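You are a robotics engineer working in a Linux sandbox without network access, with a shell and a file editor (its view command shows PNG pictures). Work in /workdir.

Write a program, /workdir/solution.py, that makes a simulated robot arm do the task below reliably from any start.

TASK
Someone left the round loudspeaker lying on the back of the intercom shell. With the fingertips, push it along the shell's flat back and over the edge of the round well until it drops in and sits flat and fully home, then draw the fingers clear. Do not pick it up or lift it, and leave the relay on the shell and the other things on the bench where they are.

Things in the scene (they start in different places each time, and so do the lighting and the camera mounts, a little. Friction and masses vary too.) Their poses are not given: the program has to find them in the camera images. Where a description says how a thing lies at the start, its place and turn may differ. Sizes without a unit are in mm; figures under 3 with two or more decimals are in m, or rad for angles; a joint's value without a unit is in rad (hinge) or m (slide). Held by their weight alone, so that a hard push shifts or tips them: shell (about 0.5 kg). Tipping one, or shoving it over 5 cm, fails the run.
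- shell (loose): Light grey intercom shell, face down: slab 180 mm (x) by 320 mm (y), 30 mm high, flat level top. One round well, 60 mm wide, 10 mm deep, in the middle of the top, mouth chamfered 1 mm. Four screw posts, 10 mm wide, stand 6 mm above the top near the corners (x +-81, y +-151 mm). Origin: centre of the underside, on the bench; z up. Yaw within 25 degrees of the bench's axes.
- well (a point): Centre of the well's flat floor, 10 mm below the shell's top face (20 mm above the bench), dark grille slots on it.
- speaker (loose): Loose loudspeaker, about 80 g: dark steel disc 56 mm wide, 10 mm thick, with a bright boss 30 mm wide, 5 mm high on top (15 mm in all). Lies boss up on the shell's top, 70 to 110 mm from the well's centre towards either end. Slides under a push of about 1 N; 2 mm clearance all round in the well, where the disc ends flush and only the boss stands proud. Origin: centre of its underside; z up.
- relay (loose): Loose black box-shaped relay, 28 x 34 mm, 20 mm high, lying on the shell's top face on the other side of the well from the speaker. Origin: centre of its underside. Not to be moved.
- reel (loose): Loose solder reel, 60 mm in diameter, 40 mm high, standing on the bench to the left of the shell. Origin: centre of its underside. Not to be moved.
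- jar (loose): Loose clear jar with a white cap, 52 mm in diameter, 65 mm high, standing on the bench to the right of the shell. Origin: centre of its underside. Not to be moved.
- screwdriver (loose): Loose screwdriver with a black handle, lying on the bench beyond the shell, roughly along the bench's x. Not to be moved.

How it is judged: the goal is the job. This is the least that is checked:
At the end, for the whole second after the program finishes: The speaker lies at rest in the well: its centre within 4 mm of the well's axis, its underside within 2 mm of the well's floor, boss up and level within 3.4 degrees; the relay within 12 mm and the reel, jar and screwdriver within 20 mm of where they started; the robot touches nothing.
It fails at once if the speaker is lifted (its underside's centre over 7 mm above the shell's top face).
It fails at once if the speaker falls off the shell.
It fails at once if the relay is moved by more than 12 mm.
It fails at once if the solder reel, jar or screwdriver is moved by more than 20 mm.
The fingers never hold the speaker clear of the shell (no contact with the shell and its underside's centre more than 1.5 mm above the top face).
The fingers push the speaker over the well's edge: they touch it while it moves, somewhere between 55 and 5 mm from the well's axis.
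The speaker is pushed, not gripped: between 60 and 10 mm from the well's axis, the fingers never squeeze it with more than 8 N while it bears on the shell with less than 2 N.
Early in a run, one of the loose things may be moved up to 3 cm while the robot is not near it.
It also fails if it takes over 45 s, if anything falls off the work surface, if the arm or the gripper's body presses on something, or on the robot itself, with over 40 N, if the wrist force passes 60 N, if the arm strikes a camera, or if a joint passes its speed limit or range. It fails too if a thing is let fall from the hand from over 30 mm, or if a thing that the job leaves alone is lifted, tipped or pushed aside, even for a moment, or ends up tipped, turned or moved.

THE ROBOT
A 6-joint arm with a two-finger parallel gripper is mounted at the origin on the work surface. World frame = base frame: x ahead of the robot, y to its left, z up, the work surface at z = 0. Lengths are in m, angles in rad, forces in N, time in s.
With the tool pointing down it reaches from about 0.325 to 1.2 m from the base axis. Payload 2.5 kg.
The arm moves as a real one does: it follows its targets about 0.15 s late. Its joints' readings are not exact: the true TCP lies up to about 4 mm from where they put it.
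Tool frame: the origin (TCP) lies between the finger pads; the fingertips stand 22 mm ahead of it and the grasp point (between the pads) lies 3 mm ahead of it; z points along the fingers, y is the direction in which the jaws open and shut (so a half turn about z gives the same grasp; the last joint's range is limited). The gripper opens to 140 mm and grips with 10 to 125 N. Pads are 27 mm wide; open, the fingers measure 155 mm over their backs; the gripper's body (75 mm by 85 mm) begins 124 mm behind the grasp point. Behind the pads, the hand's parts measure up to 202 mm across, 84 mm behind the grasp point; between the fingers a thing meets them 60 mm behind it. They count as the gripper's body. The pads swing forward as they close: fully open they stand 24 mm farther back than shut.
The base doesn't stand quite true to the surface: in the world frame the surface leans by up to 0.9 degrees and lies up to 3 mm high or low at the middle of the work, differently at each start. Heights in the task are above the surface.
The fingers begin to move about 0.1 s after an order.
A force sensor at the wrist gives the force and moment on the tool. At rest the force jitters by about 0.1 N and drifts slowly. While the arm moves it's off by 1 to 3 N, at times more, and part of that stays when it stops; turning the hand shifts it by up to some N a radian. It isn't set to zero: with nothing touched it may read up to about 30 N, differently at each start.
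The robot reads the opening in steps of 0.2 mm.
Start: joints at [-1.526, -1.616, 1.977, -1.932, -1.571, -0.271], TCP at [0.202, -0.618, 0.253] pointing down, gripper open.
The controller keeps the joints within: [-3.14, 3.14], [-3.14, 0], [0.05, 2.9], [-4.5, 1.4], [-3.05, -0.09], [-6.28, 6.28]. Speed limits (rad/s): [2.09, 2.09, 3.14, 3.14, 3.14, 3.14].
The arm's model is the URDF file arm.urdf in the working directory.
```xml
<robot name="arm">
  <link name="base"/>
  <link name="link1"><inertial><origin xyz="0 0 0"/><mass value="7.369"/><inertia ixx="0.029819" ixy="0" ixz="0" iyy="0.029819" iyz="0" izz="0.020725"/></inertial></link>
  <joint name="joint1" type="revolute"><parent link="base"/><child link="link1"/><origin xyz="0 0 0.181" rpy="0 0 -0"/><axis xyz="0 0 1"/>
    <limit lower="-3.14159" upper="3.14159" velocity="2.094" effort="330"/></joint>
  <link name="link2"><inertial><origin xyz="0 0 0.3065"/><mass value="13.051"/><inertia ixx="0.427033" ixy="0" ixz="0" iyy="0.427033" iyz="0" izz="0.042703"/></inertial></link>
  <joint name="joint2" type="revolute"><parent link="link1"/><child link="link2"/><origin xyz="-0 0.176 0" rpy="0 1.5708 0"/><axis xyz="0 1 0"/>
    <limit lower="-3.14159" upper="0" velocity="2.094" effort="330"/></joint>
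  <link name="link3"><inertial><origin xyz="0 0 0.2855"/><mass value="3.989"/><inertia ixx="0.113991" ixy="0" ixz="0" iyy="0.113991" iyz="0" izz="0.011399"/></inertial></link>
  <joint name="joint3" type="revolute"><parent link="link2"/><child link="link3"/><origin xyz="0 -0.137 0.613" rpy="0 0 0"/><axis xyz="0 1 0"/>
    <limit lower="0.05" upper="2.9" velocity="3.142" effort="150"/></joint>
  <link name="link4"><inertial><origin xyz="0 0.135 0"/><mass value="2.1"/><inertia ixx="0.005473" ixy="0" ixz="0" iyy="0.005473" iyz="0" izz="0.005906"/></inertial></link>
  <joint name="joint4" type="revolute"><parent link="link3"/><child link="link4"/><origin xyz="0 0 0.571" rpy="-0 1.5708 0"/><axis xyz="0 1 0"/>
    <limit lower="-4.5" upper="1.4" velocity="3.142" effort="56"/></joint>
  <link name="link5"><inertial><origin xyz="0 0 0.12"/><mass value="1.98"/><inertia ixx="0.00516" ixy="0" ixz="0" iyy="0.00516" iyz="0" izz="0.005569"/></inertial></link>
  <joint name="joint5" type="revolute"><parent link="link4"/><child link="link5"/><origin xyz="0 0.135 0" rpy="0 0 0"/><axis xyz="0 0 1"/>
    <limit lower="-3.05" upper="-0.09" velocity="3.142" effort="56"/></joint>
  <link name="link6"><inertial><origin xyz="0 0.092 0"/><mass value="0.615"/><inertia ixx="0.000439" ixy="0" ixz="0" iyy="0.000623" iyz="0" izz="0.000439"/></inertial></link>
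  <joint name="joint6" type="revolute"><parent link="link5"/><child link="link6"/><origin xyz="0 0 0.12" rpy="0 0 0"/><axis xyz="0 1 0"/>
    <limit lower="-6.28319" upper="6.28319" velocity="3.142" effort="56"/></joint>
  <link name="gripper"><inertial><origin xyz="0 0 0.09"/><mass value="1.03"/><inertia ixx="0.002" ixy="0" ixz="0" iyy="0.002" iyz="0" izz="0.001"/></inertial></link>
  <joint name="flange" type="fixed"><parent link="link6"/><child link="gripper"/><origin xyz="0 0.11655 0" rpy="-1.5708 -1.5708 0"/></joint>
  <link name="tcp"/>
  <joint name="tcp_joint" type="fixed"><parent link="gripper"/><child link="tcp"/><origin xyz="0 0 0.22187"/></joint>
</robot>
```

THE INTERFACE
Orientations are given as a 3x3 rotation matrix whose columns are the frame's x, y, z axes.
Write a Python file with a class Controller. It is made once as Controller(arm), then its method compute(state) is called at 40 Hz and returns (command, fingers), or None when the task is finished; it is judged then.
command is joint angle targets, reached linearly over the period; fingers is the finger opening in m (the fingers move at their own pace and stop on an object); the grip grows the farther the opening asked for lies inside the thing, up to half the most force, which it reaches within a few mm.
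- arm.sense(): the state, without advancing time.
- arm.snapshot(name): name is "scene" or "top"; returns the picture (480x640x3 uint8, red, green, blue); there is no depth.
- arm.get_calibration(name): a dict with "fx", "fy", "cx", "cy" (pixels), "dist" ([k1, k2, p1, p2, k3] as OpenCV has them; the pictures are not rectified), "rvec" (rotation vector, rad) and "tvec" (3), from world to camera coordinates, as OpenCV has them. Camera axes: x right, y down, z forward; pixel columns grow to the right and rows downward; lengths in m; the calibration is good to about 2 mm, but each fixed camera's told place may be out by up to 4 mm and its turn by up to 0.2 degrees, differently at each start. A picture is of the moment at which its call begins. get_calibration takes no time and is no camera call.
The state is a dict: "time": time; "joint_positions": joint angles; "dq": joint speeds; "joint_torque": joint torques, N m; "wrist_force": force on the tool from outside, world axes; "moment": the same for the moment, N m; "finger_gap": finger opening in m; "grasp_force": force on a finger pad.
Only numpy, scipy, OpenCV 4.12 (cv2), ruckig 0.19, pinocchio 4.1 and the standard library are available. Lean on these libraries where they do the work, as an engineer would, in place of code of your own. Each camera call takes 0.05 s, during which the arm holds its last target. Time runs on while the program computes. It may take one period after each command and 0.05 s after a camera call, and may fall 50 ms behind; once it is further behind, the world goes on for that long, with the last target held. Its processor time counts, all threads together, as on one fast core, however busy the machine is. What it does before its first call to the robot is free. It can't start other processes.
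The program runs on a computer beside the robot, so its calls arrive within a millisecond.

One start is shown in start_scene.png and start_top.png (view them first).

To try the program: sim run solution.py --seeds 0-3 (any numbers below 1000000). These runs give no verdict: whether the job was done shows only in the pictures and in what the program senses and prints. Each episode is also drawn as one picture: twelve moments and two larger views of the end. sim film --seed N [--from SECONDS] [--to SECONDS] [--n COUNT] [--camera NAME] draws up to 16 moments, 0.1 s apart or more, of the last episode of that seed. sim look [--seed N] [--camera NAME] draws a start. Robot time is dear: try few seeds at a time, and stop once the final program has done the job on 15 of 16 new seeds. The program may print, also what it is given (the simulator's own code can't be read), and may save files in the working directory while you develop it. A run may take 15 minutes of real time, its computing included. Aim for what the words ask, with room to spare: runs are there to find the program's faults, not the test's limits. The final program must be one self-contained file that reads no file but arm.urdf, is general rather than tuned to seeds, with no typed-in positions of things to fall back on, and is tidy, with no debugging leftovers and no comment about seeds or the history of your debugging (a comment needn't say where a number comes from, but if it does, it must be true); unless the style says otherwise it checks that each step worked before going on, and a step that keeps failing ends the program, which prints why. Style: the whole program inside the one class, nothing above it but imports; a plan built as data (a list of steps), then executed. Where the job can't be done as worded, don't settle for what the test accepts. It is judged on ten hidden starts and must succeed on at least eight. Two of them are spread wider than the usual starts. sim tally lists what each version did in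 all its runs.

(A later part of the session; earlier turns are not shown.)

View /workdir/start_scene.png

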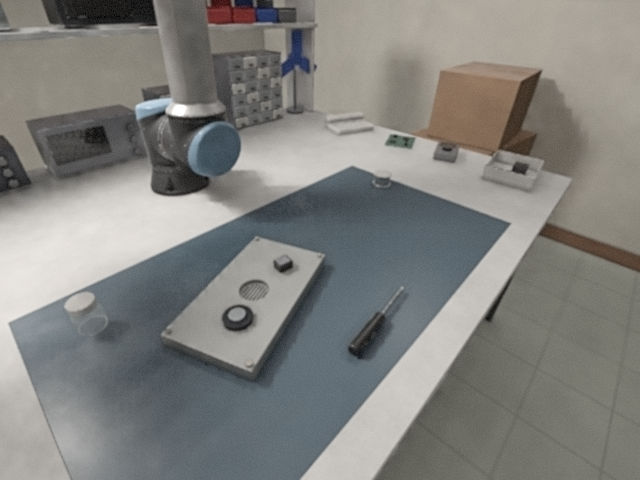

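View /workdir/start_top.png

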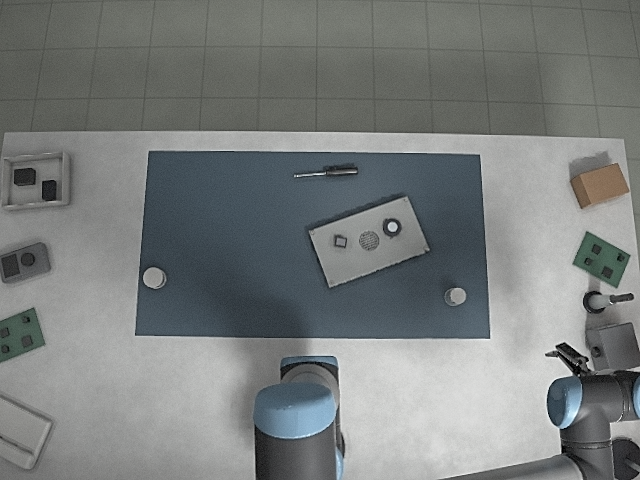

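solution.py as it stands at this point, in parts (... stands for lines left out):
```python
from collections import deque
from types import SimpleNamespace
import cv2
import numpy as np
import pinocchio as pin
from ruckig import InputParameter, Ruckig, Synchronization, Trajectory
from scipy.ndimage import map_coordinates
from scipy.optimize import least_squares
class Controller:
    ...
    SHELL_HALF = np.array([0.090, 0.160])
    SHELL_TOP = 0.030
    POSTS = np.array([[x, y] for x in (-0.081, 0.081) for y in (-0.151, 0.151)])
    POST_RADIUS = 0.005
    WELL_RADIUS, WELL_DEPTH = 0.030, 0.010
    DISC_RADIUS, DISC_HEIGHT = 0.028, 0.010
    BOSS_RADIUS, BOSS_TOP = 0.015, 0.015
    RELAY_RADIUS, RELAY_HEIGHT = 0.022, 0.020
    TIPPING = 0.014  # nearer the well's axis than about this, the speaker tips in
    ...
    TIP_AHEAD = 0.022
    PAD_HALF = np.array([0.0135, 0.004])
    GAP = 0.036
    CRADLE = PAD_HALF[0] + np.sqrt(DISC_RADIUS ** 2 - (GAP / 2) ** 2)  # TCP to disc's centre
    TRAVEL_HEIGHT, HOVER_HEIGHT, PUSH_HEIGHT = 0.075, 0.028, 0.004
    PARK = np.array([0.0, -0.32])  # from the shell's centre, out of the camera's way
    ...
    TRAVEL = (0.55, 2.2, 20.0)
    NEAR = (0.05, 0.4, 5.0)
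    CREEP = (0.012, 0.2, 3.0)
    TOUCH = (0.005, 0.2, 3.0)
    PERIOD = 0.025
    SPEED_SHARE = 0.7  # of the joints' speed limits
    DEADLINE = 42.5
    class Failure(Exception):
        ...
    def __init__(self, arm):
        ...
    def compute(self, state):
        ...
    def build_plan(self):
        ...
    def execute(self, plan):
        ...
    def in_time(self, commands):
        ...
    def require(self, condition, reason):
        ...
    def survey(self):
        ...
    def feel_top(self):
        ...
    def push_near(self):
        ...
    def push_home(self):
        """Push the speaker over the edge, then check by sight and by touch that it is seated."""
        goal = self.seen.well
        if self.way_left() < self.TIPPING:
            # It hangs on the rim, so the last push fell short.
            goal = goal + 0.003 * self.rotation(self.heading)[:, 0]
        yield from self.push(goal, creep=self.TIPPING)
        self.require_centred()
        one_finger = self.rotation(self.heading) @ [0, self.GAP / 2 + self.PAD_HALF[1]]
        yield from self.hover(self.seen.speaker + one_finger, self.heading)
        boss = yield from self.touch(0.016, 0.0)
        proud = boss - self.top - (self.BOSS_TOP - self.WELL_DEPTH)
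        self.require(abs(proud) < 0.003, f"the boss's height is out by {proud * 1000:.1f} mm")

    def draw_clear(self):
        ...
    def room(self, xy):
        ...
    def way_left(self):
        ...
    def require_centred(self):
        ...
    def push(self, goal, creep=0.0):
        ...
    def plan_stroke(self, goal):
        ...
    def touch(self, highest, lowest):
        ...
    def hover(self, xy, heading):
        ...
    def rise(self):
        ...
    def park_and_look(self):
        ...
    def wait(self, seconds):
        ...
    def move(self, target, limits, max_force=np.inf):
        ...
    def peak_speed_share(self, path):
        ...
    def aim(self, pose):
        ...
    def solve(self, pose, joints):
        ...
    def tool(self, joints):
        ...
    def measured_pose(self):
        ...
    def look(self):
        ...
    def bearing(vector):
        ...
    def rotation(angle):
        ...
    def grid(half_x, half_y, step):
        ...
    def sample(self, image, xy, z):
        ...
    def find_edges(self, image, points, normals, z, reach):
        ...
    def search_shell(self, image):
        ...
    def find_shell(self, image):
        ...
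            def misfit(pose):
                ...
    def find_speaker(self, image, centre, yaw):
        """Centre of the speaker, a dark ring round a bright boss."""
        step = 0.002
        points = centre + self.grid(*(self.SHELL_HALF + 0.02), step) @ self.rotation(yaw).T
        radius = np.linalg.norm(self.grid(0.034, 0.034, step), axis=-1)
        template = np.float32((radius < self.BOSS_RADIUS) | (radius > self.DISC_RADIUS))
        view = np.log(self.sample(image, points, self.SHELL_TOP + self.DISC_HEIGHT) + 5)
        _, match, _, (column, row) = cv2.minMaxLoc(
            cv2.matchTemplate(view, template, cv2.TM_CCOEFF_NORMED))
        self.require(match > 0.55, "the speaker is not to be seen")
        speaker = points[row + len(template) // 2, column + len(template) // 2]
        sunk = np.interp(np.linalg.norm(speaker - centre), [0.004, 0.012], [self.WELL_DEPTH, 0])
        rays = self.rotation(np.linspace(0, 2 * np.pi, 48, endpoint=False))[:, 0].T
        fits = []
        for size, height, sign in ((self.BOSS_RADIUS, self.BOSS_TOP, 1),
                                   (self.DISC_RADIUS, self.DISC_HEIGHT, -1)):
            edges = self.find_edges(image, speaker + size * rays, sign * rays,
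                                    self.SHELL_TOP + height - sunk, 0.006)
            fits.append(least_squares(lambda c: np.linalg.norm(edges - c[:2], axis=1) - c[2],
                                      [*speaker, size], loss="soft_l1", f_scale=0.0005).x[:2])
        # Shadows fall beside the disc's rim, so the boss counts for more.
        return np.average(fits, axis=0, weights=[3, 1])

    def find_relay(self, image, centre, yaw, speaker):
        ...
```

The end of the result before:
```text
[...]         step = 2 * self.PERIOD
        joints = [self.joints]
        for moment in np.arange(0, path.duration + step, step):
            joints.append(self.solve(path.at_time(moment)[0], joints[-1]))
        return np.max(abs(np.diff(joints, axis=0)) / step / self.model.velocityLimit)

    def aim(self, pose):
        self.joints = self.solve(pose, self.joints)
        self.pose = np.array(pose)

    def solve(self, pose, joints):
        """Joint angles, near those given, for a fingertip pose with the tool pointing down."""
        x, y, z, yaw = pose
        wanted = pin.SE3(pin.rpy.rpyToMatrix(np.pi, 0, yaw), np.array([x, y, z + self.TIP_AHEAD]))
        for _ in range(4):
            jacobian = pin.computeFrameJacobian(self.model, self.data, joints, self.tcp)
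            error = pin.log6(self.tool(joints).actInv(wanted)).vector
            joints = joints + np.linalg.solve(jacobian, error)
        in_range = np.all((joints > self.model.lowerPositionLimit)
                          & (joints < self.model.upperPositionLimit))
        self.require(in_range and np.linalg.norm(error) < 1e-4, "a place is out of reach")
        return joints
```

```bash
cd /workdir; python3 - <<'E'
s=open('solution.py').read()
a='''is out by {proud * 1000:.1f} mm")
'''
s=s.replace(a,a+'''        print(f"Seated {self.way_left() * 1000:.1f} mm from the well's axis, "
              f"{proud * 1000:+.1f} mm from flush.")
''')
open('solution.py','w').write(s)
E
sim run solution.py --seeds 100-107
```

```text
seed 100: ran (30.58 s, 0.06 s of it while the program computed)
  peaks (forces smoothed over 0.04 s; joint_speed as a share of its limit): {'wrist_N': 10.2, 'joint_speed': 0.67}
  printed:
    Seated 0.5 mm from the well's axis, -0.2 mm from flush.
    The speaker is home and the fingers are clear.
seed 101: ran (29.73 s, 0.13 s of it while the program computed)
  peaks (forces smoothed over 0.04 s; joint_speed as a share of its limit): {'wrist_N': 7.07, 'joint_speed': 0.55}
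  printed:
    Seated 1.3 mm from the well's axis, -1.7 mm from flush.
    The speaker is home and the fingers are clear.
seed 102: ran (29.53 s, 0.13 s of it while the program computed)
  peaks (forces smoothed over 0.04 s; joint_speed as a share of its limit): {'wrist_N': 9.09, 'joint_speed': 0.6}
  printed:
    Seated 1.5 mm from the well's axis, +0.0 mm from flush.
    The speaker is home and the fingers are clear.
seed 103: ran (31.11 s, 0.11 s of it while the program computed)
  peaks (forces smoothed over 0.04 s; joint_speed as a share of its limit): {'wrist_N': 8.9, 'joint_speed': 0.45}
  printed:
    Seated 1.6 mm from the well's axis, +0.7 mm from flush.
    The speaker is home and the fingers are clear.
seed 104: ran (30.28 s, 0.18 s of it while the program computed)
  peaks (forces smoothed over 0.04 s; joint_speed as a share of its limit): {'wrist_N': 8.61, 'joint_speed': 0.65}
  printed:
    Seated 2.6 mm from the well's axis, -0.4 mm from flush.
    The speaker is home and the fingers are clear.
seed 105: ran (16.2 s)
  peaks (forces smoothed over 0.04 s; joint_speed as a share of its limit): {'wrist_N': 10.86, 'joint_speed': 0.61}
  printed:
    Trying again to push the speaker up to the well: the speaker is not to be seen.
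    Trying again to push the speaker up to the well: the speaker is not to be seen.
    Stopped, could not push the speaker up to the well: the speaker is not to be seen.
seed 106: ran (31.44 s, 0.22 s of it while the program computed)
  peaks (forces smoothed over 0.04 s; joint_speed as a share of its limit): {'wrist_N': 8.9, 'joint_speed': 0.46}
  printed:
    Seated 0.3 mm from the well's axis, +0.9 mm from flush.
    The speaker is home and the fingers are clear.
seed 107: ran (29.62 s, 0.12 s of it while the program computed)
  peaks (forces smoothed over 0.04 s; joint_speed as a share of its limit): {'wrist_N': 10.76, 'joint_speed': 0.59}
  printed:
    Seated 0.3 mm from the well's axis, -0.3 mm from flush.
    The speaker is home and the fingers are clear.
seed 100 drawn, picture: /workdir/pics/film_28_100.png
seed 101 drawn, picture: /workdir/pics/film_28_101.png
seed 102 drawn, picture: /workdir/pics/film_28_102.png
seed 103 drawn, picture: /workdir/pics/film_28_103.png
seed 104 drawn, picture: /workdir/pics/film_28_104.png
seed 105 drawn, picture: /workdir/pics/film_28_105.png
seed 106 drawn, picture: /workdir/pics/film_28_106.png
seed 107 drawn, picture: /workdir/pics/film_28_107.png
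8 run
```

View /workdir/pics/film_28_105.png

```bash
cd /workdir; sed -i "s/s.im=im;return/s.im=im;s.ims.append((im.astype('u1'),None));return/; s/;s.ims.append((s.im.astype('u1'),vars(v)))//" tail.txt; cat solution.py tail.txt > dev.py; sim run dev.py --seeds 105
cat > vt2.py <<'E'
from solution import *
import pickle,glob,os
mm=cv2.minMaxLoc;M=[]
def spy(a): r=mm(a);M.append(round(r[1],2));return r
cv2.minMaxLoc=spy
T=[]
for f in sorted(glob.glob('data/r_*.pkl'),key=os.path.getmtime):
    L,ims,cam=pickle.load(open(f,'rb'));c=Controller.__new__(Controller);c.camera=cam;c.eye=-cv2.Rodrigues(cam['rvec'])[0].T@cam['tvec'];M.clear();S=[]
    for im,_ in ims[2:5]:
        im=im.astype('f4');ce,yaw=c.find_shell(im)
        try: S.append(((c.find_speaker(im,ce,yaw)-ce)*1e3).round(1))
        except c.Failure as e: S.append(None)
        T.append(np.clip(1.3*c.sample(im,ce+c.grid(.1,.17,.0006)@c.rotation(yaw).T,.03),0,255))
    print(f,M,S)
cv2.imwrite('o.png',np.vstack([np.hstack(T[i:i+3]) for i in range(len(T)-9,len(T),3)]))
E
python3 vt2.py
```

View /workdir/o.png

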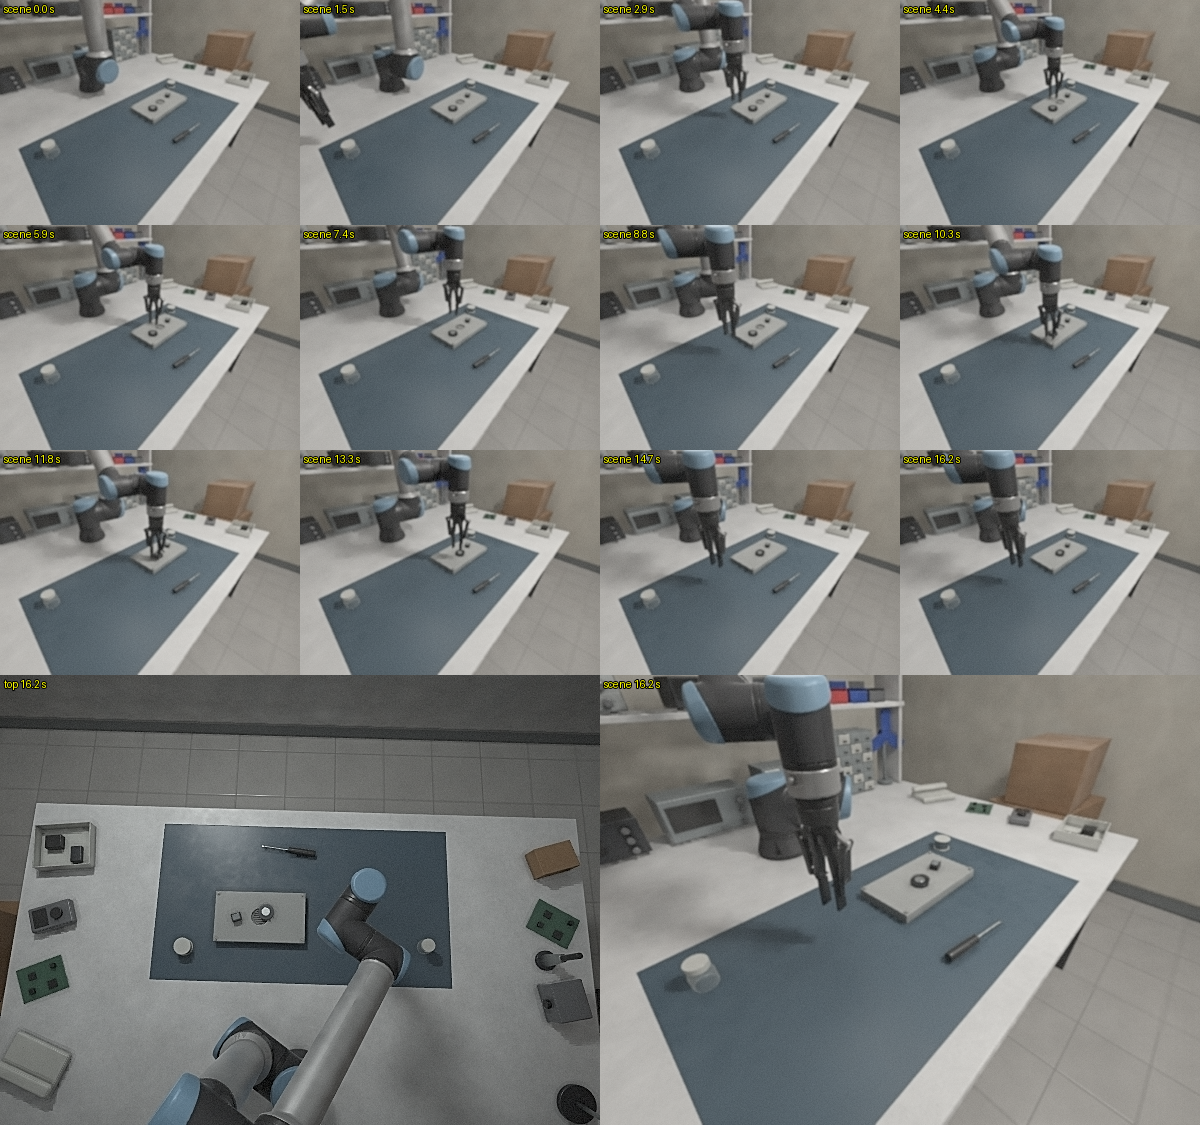

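```text
seed 105: ran (16.25 s, 0.05 s of it while the program computed)
  peaks (forces smoothed over 0.04 s; joint_speed as a share of its limit): {'wrist_N': 10.86, 'joint_speed': 0.61}
  printed:
    0.1 well [545.7 159.1] 0.3 spk [ 21.2 -87.8] rel [-12.8  76.7] off [0. 0.]
    2.2 well [545.8 159.2] 0.3 spk [ 21.1 -87.9] rel [-12.5  76.6] off [0. 0.]
    6.8 touch 32.72 rel 2.72
    8.3 well [545.9 159.1] 0.4 spk [ 21.1 -87.7] rel [-12.9  76.7] off [0. 0.]
    Trying again to push the speaker up to the well: the speaker is not to be seen.
    Trying again to push the speaker up to the well: the speaker is not to be seen.
    Stopped, could not push the speaker up to the well: the speaker is not to be seen.
    key 00132122
seed 105 drawn, picture: /workdir/pics/film_29_105.png
1 run
data/r_00150818.pkl [0.86, 0.8, 0.87] [array([-49.5, -46.1]), array([-15.6, -19.4]), array([0.2, 0. ])]
data/r_02521277.pkl [0.9, 0.83, 0.85] [array([ 20.8, -75.4]), array([  7.7, -20.5]), array([-0.6,  1.4])]
data/r_00227569.pkl [0.87, 0.84, 0.91] [array([ -5.6, -97.1]), array([  1.1, -34. ]), array([-0.6,  2. ])]
data/r_04226201.pkl [0.88, 0.74, 0.86] [array([-17.3,  82. ]), array([-5.4, 30.3]), array([ 0.4, -1.9])]
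data/r_03561989.pkl [0.86, 0.7, 0.85] [array([-42.8, -92.5]), array([-12.9, -29.4]), array([1.2, 0.9])]
data/r_03592705.pkl [0.89, 0.86, 0.9] [array([-51.1, -82.8]), array([ -7.7, -26.8]), array([-0.1,  1.1])]
data/r_02040523.pkl [0.9, 0.83, 0.84] [array([-19.9,  79.8]), array([-5.1, 27.1]), array([ 1.3, -1.6])]
data/r_03972782.pkl [0.81, 0.75, 0.75] [array([  4.7, -89.6]), array([ 10.2, -62.2]), array([ 10.2, -62.2])]
data/r_03123532.pkl [0.89, 0.83, 0.85] [array([-54.7,  76.7]), array([-7.4, 32.9]), array([ 1.9, -2. ])]
data/r_02067537.pkl [0.9, 0.78, 0.84] [array([  1.8, 119.9]), array([ 7.6, 31.9]), array([0.4, 0. ])]
data/r_02875150.pkl [0.85, 0.85, 0.76] [array([  -8.1, -107.8]), array([  0.6, -31.4]), array([ -2.9, -14.6])]
data/r_00132122.pkl [0.71, 0.52, 0.53] [array([ 21.1, -87.7]), None, None]
[ WARN:0@4.915] global loadsave.cpp:1063 imwrite_ Unsupported depth image for selected encoder is fallbacked to CV_8U.
```

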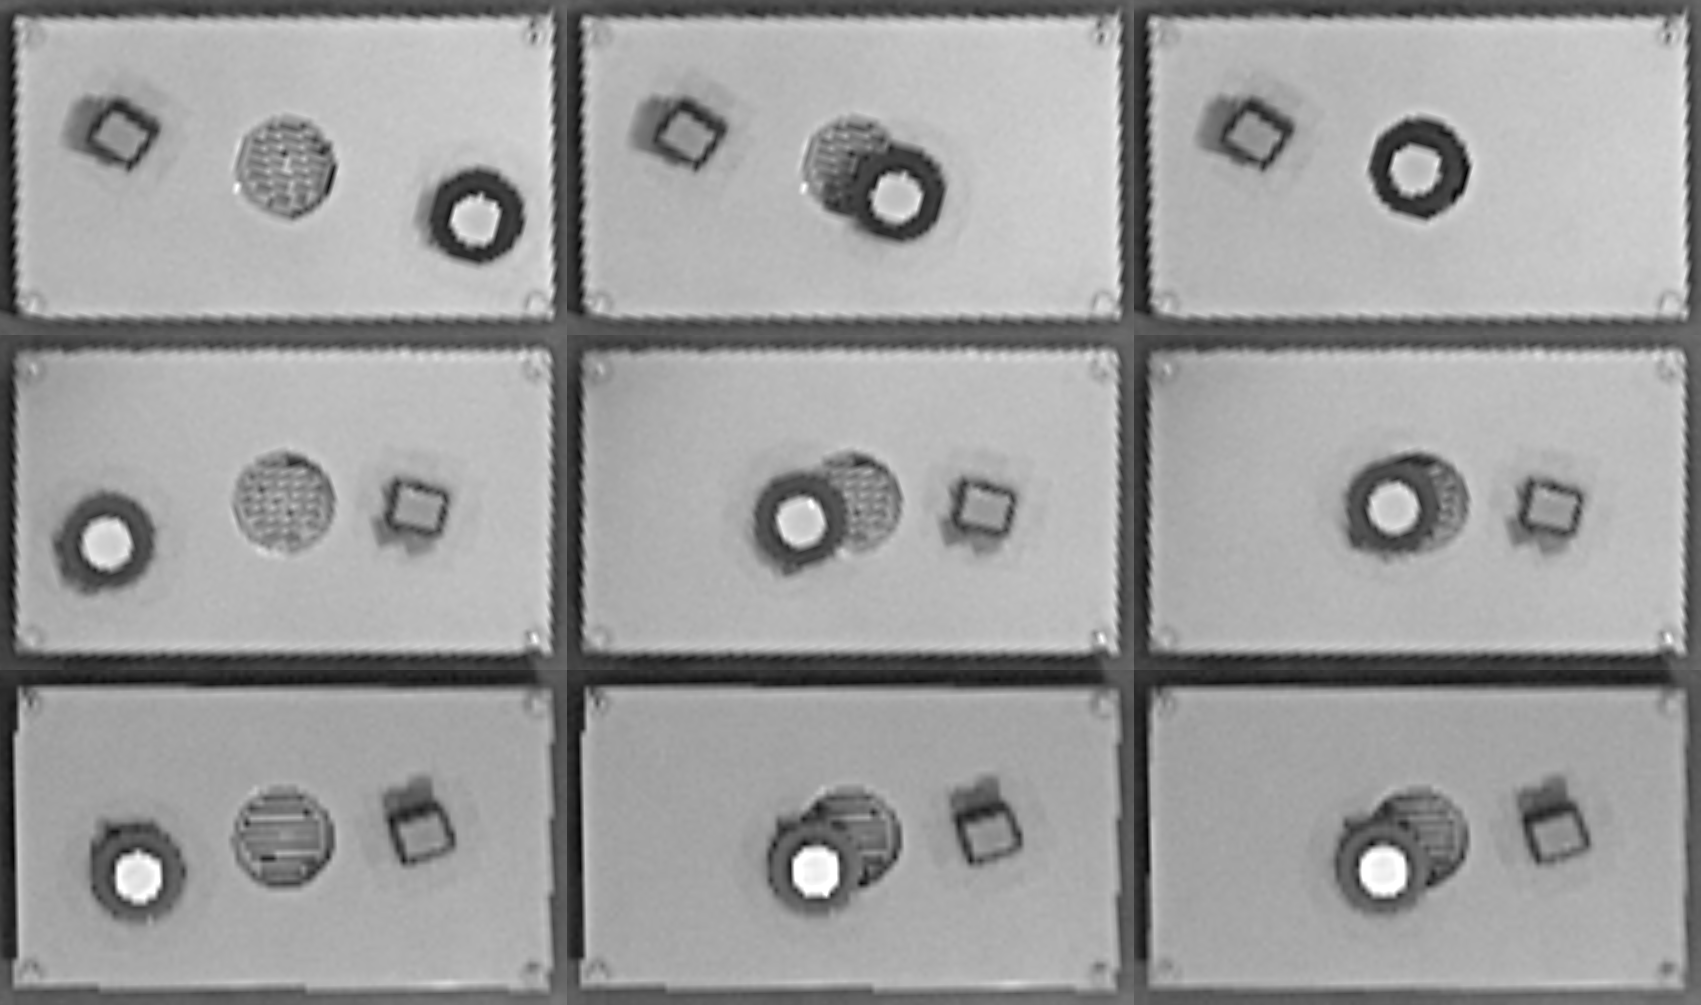

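```bash
cd /workdir; cat > vt3.py <<'E'
from solution import *
import pickle,glob,os
R={}
for f in sorted(glob.glob('data/r_*.pkl'),key=os.path.getmtime):
    L,ims,cam=pickle.load(open(f,'rb'));c=Controller.__new__(Controller);c.camera=cam;c.eye=-cv2.Rodrigues(cam['rvec'])[0].T@cam['tvec'];c.require=lambda *a:0
    for im,_ in ims:
        im=im.astype('f4');ce,yaw=c.find_shell(im);s=c.find_speaker(im,ce,yaw)
        pts=ce+c.grid(.11,.18,.002)@c.rotation(yaw).T;v=np.log(c.sample(im,pts,.04)+5)
        r=np.linalg.norm(c.grid(.034,.034,.002),axis=-1);d=np.linalg.norm(pts-s,axis=-1)[17:-17,17:-17]
        t=np.float32((r<.015)|(r>.028));N=cv2.TM_CCOEFF_NORMED
        V={'old':cv2.matchTemplate(v,t,N),'mask':cv2.matchTemplate(v,t,N,mask=np.float32(r<.027)),'half':cv2.matchTemplate(v,np.float32((r<.015)+.6*(r>.028)),N)}
        b=r<.014;g=(r>.016)&(r<.027);V['contrast']=cv2.matchTemplate(v,np.float32(b/b.sum()-g/g.sum()),cv2.TM_CCORR)
        for k,m in V.items(): R.setdefault(k,[]).append((m[d<.005].max(),m[d>.015].max()))
for k,a in R.items(): a=np.array(a);print(k,len(a),'true min',a[:,0].min(),'false max',a[:,1].max(),'gap',(a[:,0]-a[:,1]).min())
E
python3 vt3.py
```

```text
old 76 true min 0.51528126 false max 0.68602896 gap 0.08617926
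mask 76 true min 0.8690376 false max 0.4900792 gap 0.42260173
half 76 true min 0.6650056 false max 0.5133822 gap 0.31552738
contrast 76 true min 0.79182243 false max 0.6098172 gap 0.24947
```

```bash
cd /workdir; python3 - <<'E'
s=open('solution.py').read()
i=s.index("        radius = np.linalg.norm(self.grid(0.034");j=s.index("        speaker = points[row")
s=s[:i]+'''        radius = np.linalg.norm(self.grid(self.DISC_RADIUS, self.DISC_RADIUS, step), axis=-1)
        template = np.float32(radius < self.BOSS_RADIUS)
        disc = np.float32(radius < self.DISC_RADIUS - step / 2)
        view = np.log(self.sample(image, points, self.SHELL_TOP + self.DISC_HEIGHT) + 5)
        score = cv2.matchTemplate(view, template, cv2.TM_CCOEFF_NORMED, mask=disc)
        score[~(abs(score) <= 1)] = 0  # undefined where the picture is uniform
        _, match, _, (column, row) = cv2.minMaxLoc(score)
        self.require(match > 0.62, "the speaker is not to be seen")
'''+s[j:]
open('solution.py','w').write(s)
E
python3 vt2.py 2>/dev/null | tail -3; sim run solution.py --seeds 105 | grep -v drawn;  sim run solution.py --seeds 200-207 | grep -v drawn
```

```text
data/r_02067537.pkl [0.9, 0.9, 0.89] [array([  1.8, 119.9]), array([ 7.7, 31.9]), array([0.4, 0. ])]
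data/r_02875150.pkl [0.93, 0.94, 0.94] [array([  -8.1, -107.8]), array([  0.6, -31.4]), array([ -2.9, -14.6])]
data/r_00132122.pkl [0.9, 0.88, 0.89] [array([ 21.2, -87.7]), array([ 17.1, -21.8]), array([ 17. , -21.3])]
seed 105: ran (28.33 s, 0.16 s of it while the program computed)
  peaks (forces smoothed over 0.04 s; joint_speed as a share of its limit): {'wrist_N': 10.85, 'joint_speed': 0.61}
  printed:
    Seated 0.2 mm from the well's axis, -0.4 mm from flush.
    The speaker is home and the fingers are clear.
1 run
seed 200: ran (30.03 s, 0.16 s of it while the program computed)
  peaks (forces smoothed over 0.04 s; joint_speed as a share of its limit): {'wrist_N': 9.43, 'joint_speed': 0.59}
  printed:
    Seated 0.8 mm from the well's axis, +1.0 mm from flush.
    The speaker is home and the fingers are clear.
seed 201: ran (31.26 s, 0.26 s of it while the program computed)
  peaks (forces smoothed over 0.04 s; joint_speed as a share of its limit): {'wrist_N': 9.72, 'joint_speed': 0.44}
  printed:
    Seated 0.5 mm from the well's axis, +0.7 mm from flush.
    The speaker is home and the fingers are clear.
seed 202: ran (29.96 s, 0.23 s of it while the program computed)
  peaks (forces smoothed over 0.04 s; joint_speed as a share of its limit): {'wrist_N': 9.65, 'joint_speed': 0.6}
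  printed:
    Seated 1.8 mm from the well's axis, -0.4 mm from flush.
    The speaker is home and the fingers are clear.
seed 203: ran (29.82 s, 0.2 s of it while the program computed)
  peaks (forces smoothed over 0.04 s; joint_speed as a share of its limit): {'wrist_N': 7.77, 'joint_speed': 0.56}
  printed:
    Seated 1.7 mm from the well's axis, -0.6 mm from flush.
    The speaker is home and the fingers are clear.
seed 204: ran (30.46 s, 0.18 s of it while the program computed)
  peaks (forces smoothed over 0.04 s; joint_speed as a share of its limit): {'wrist_N': 9.17, 'joint_speed': 0.62}
  printed:
    Seated 2.2 mm from the well's axis, +0.3 mm from flush.
    The speaker is home and the fingers are clear.
seed 205: ran (30.95 s, 0.23 s of it while the program computed)
  peaks (forces smoothed over 0.04 s; joint_speed as a share of its limit): {'wrist_N': 7.77, 'joint_speed': 0.53}
  printed:
    Seated 1.3 mm from the well's axis, -0.6 mm from flush.
    The speaker is home and the fingers are clear.
seed 206: ran (30.07 s, 0.28 s of it while the program computed)
  peaks (forces smoothed over 0.04 s; joint_speed as a share of its limit): {'wrist_N': 9.36, 'joint_speed': 0.54}
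  printed:
    Seated 0.2 mm from the well's axis, +0.6 mm from flush.
    The speaker is home and the fingers are clear.
seed 207: ran (28.58 s, 0.18 s of it while the program computed)
  peaks (forces smoothed over 0.04 s; joint_speed as a share of its limit): {'wrist_N': 9.75, 'joint_speed': 0.51}
  printed:
    Seated 0.4 mm from the well's axis, -0.7 mm from flush.
    The speaker is home and the fingers are clear.
8 run
```

```bash
cd /workdir; sim run solution.py --seeds 208-215 | grep -v drawn; sim tally; python3 - <<'E'
import cv2,glob,numpy as np
A=[];B=[]
for s in range(200,216):
    im=cv2.imread(glob.glob(f'pics/film_*_{s}.png')[0])
    a=cv2.resize(im[800:1010,130:480],None,fx=1.4,fy=1.4,interpolation=cv2.INTER_CUBIC);cv2.putText(a,str(s),(5,20),0,.6,(0,255,255),2);A.append(a)
    f=cv2.cvtColor(im[:225,:300],6);l=cv2.cvtColor(im[450:675,900:],6)
    b=cv2.resize(np.dstack([l,l,f])[50:],(490,286),interpolation=cv2.INTER_CUBIC);cv2.putText(b,str(s),(5,20),0,.6,(0,255,255),2);B.append(b)
for n,T in(('end',A),('diff',B)):cv2.imwrite(n+'.png',np.vstack([np.hstack(T[i:i+4]) for i in range(0,16,4)]))
E
```

View /workdir/end.png

View /workdir/diff.png

```text
seed 208: ran (34.2 s, 0.23 s of it while the program computed)
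  peaks (forces smoothed over 0.04 s; joint_speed as a share of its limit): {'wrist_N': 10.12, 'joint_speed': 0.61}
  printed:
    Trying again to push the speaker up to the well: the speaker is not near the well yet.
    Seated 0.1 mm from the well's axis, -0.1 mm from flush.
    The speaker is home and the fingers are clear.
seed 209: ran (29.12 s, 0.12 s of it while the program computed)
  peaks (forces smoothed over 0.04 s; joint_speed as a share of its limit): {'wrist_N': 8.73, 'joint_speed': 0.57}
  printed:
    Seated 0.5 mm from the well's axis, -0.6 mm from flush.
    The speaker is home and the fingers are clear.
seed 210: ran (30.05 s, 0.15 s of it while the program computed)
  peaks (forces smoothed over 0.04 s; joint_speed as a share of its limit): {'wrist_N': 8.48, 'joint_speed': 0.45}
  printed:
    Seated 0.6 mm from the well's axis, -0.5 mm from flush.
    The speaker is home and the fingers are clear.
seed 211: ran (30.8 s, 0.1 s of it while the program computed)
  peaks (forces smoothed over 0.04 s; joint_speed as a share of its limit): {'wrist_N': 8.9, 'joint_speed': 0.43}
  printed:
    Seated 0.5 mm from the well's axis, -0.1 mm from flush.
    The speaker is home and the fingers are clear.
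seed 212: ran (29.02 s, 0.23 s of it while the program computed)
  peaks (forces smoothed over 0.04 s; joint_speed as a share of its limit): {'wrist_N': 6.86, 'joint_speed': 0.6}
  printed:
    Seated 1.3 mm from the well's axis, -1.5 mm from flush.
    The speaker is home and the fingers are clear.
seed 213: ran (35.88 s, 0.15 s of it while the program computed)
  peaks (forces smoothed over 0.04 s; joint_speed as a share of its limit): {'wrist_N': 8.86, 'joint_speed': 0.63}
  printed:
    Trying again to push the speaker up to the well: the speaker is not near the well yet.
    Seated 0.5 mm from the well's axis, +0.7 mm from flush.
    The speaker is home and the fingers are clear.
seed 214: ran (28.67 s, 0.17 s of it while the program computed)
  peaks (forces smoothed over 0.04 s; joint_speed as a share of its limit): {'wrist_N': 7.78, 'joint_speed': 0.55}
  printed:
    Seated 1.5 mm from the well's axis, +0.6 mm from flush.
    The speaker is home and the fingers are clear.
seed 215: ran (35.83 s, 0.17 s of it while the program computed)
  peaks (forces smoothed over 0.04 s; joint_speed as a share of its limit): {'wrist_N': 8.68, 'joint_speed': 0.68}
  printed:
    Trying again to push the speaker up to the well: the speaker is not near the well yet.
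    Seated 0.3 mm from the well's axis, -0.7 mm from flush.
    The speaker is home and the fingers are clear.
8 run
version 1, probe.py: 8 runs, on seeds 0-7; peak wrist force 0 N, highest fall 0 mm, largest shift of a thing to be left alone 0 mm
version 2, dev.py: 2 runs, on seeds 0-1; peak wrist force 15 N, highest fall 1 mm, largest shift of a thing to be left alone 0 mm
version 3, dev.py: 4 runs, on seeds 2-5; peak wrist force 10 N, highest fall 1 mm, largest shift of a thing to be left alone 0 mm
version 4, inj6.py: 1 runs, on seeds 6; peak wrist force 10 N, highest fall 1 mm, largest shift of a thing to be left alone 0 mm
version 5, inj7.py: 1 runs, on seeds 7; peak wrist force 7 N, highest fall 1 mm, largest shift of a thing to be left alone 0 mm
version 6, inj8.py: 1 runs, on seeds 8; peak wrist force 9 N, highest fall 1 mm, largest shift of a thing to be left alone 0 mm
version 7, inj8.py: 1 runs, on seeds 8; peak wrist force 9 N, highest fall 1 mm, largest shift of a thing to be left alone 0 mm
version 8, inj9.py: 1 runs, on seeds 9; peak wrist force 9 N, highest fall 1 mm, largest shift of a thing to be left alone 0 mm
version 9, inj10.py: 1 runs, on seeds 10; peak wrist force 10 N, highest fall 0 mm, largest shift of a thing to be left alone 0 mm
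version 10, solution.py: 8 runs, on seeds 100-107; peak wrist force 11 N, highest fall 1 mm, largest shift of a thing to be left alone 0 mm
version 11, dev.py: 1 runs, on seeds 105; peak wrist force 11 N, highest fall 0 mm, largest shift of a thing to be left alone 0 mm
version 12, solution.py as it stands: 17 runs, on seeds 105,200-215; peak wrist force 11 N, highest fall 2 mm, largest shift of a thing to be left alone 0 mm
```

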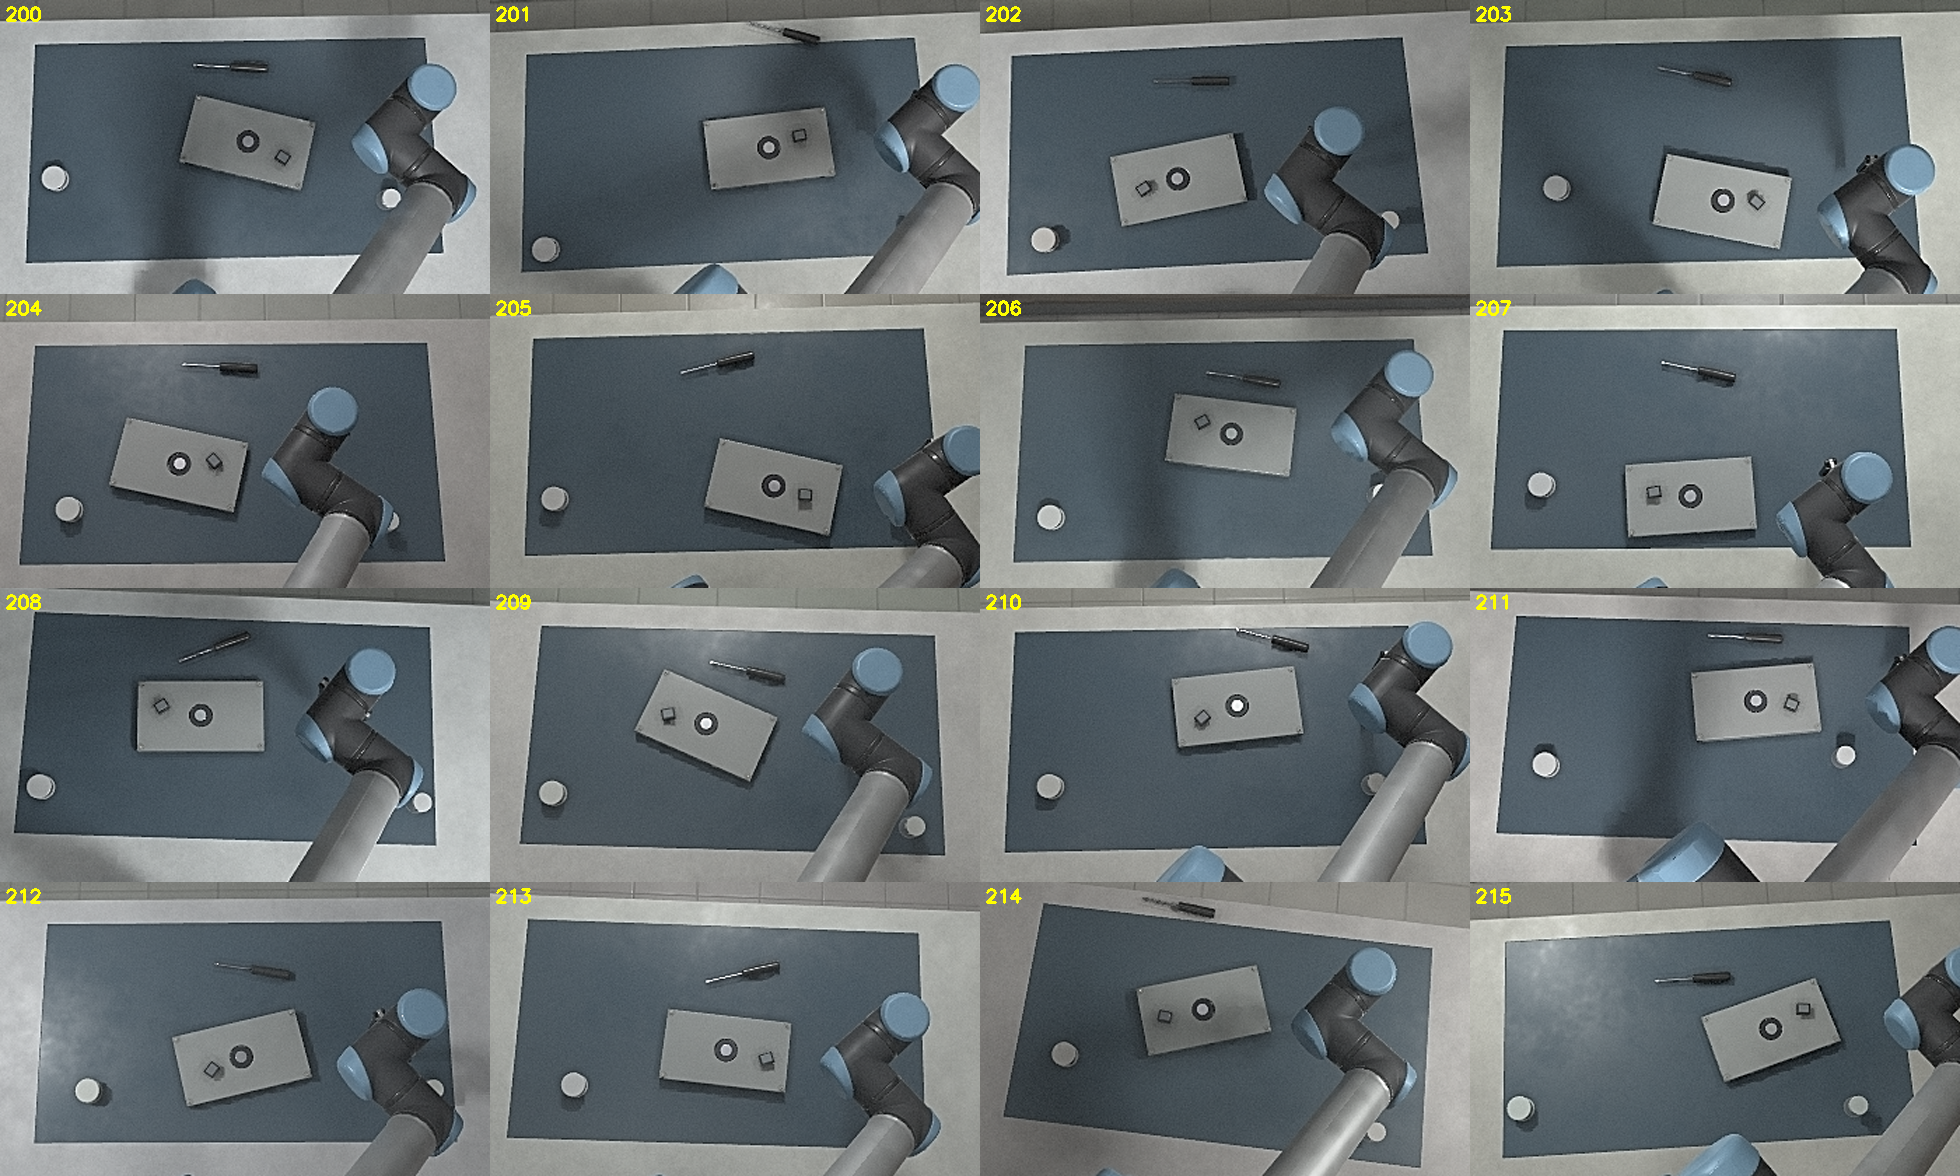

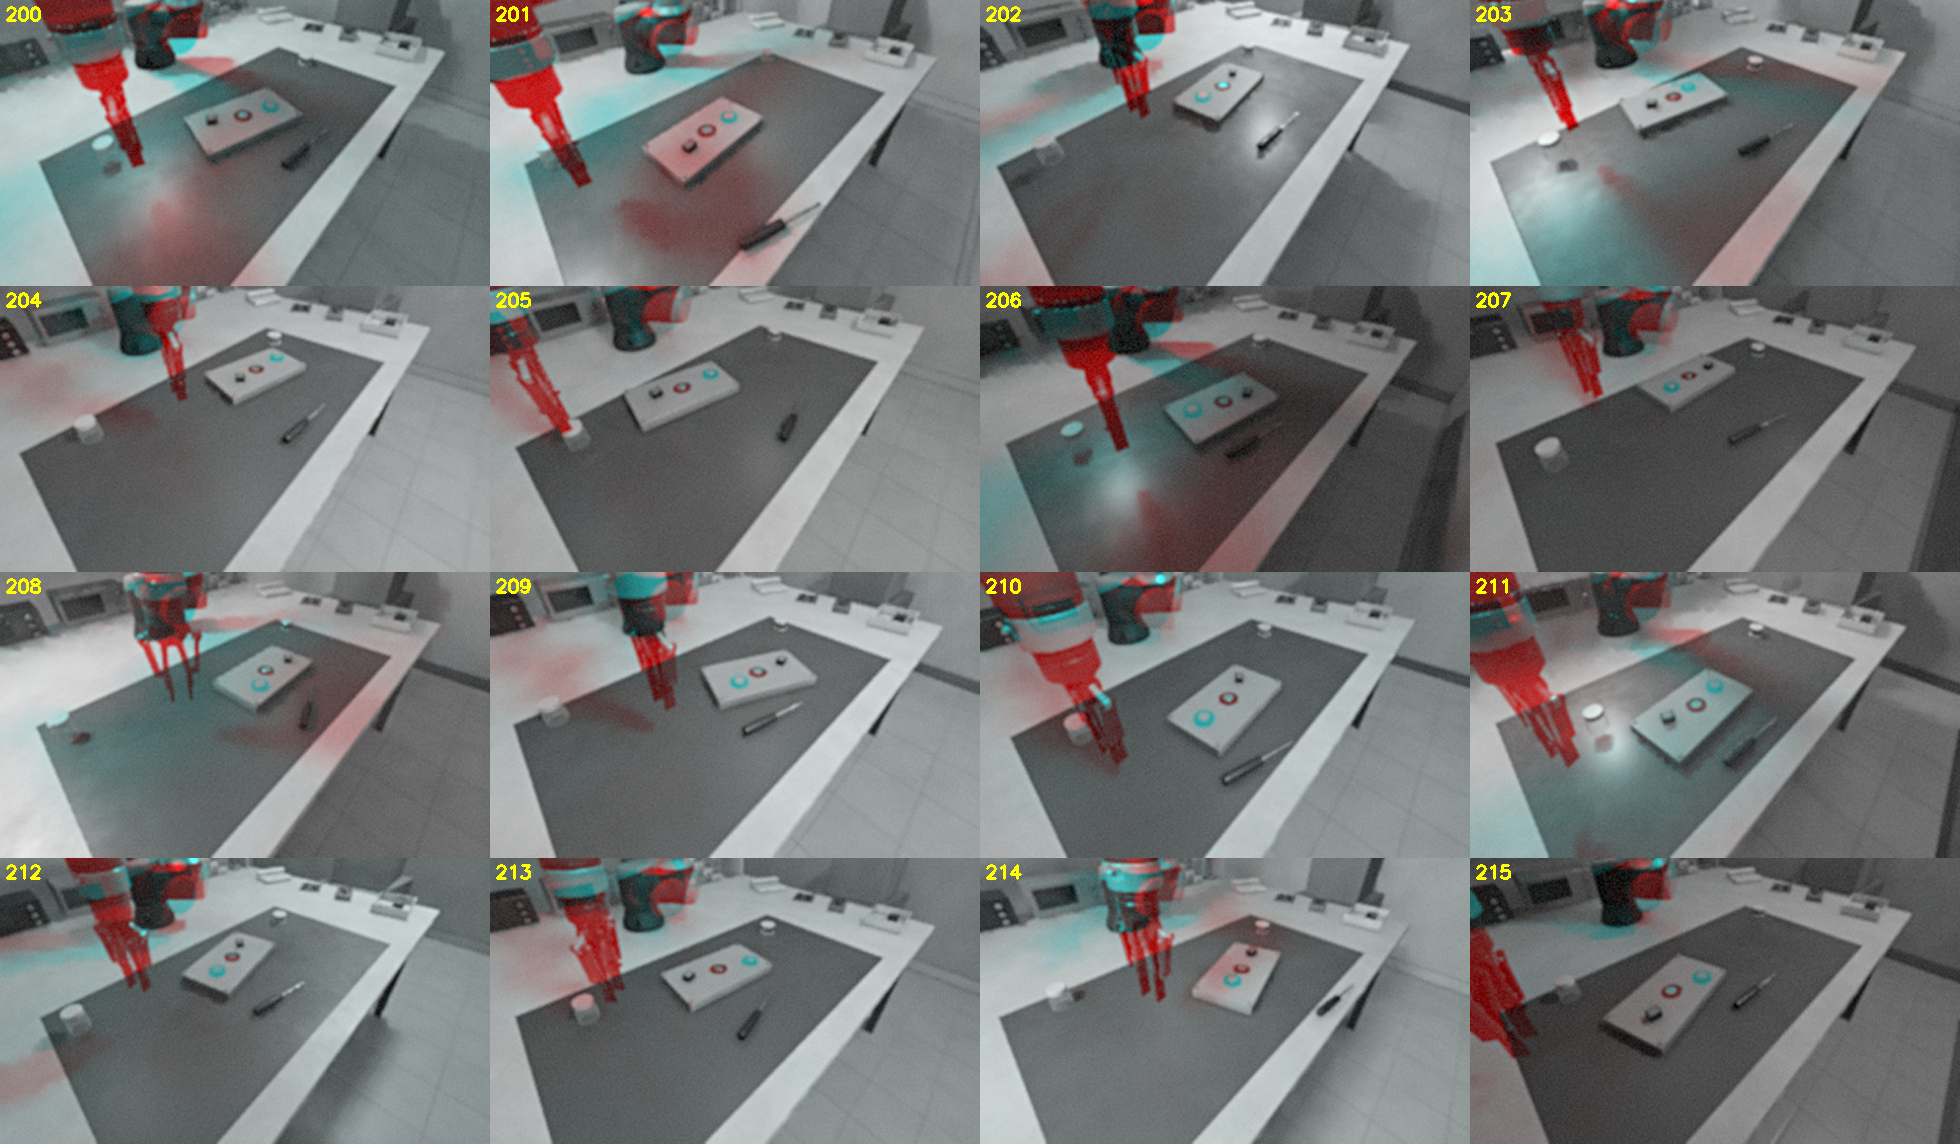

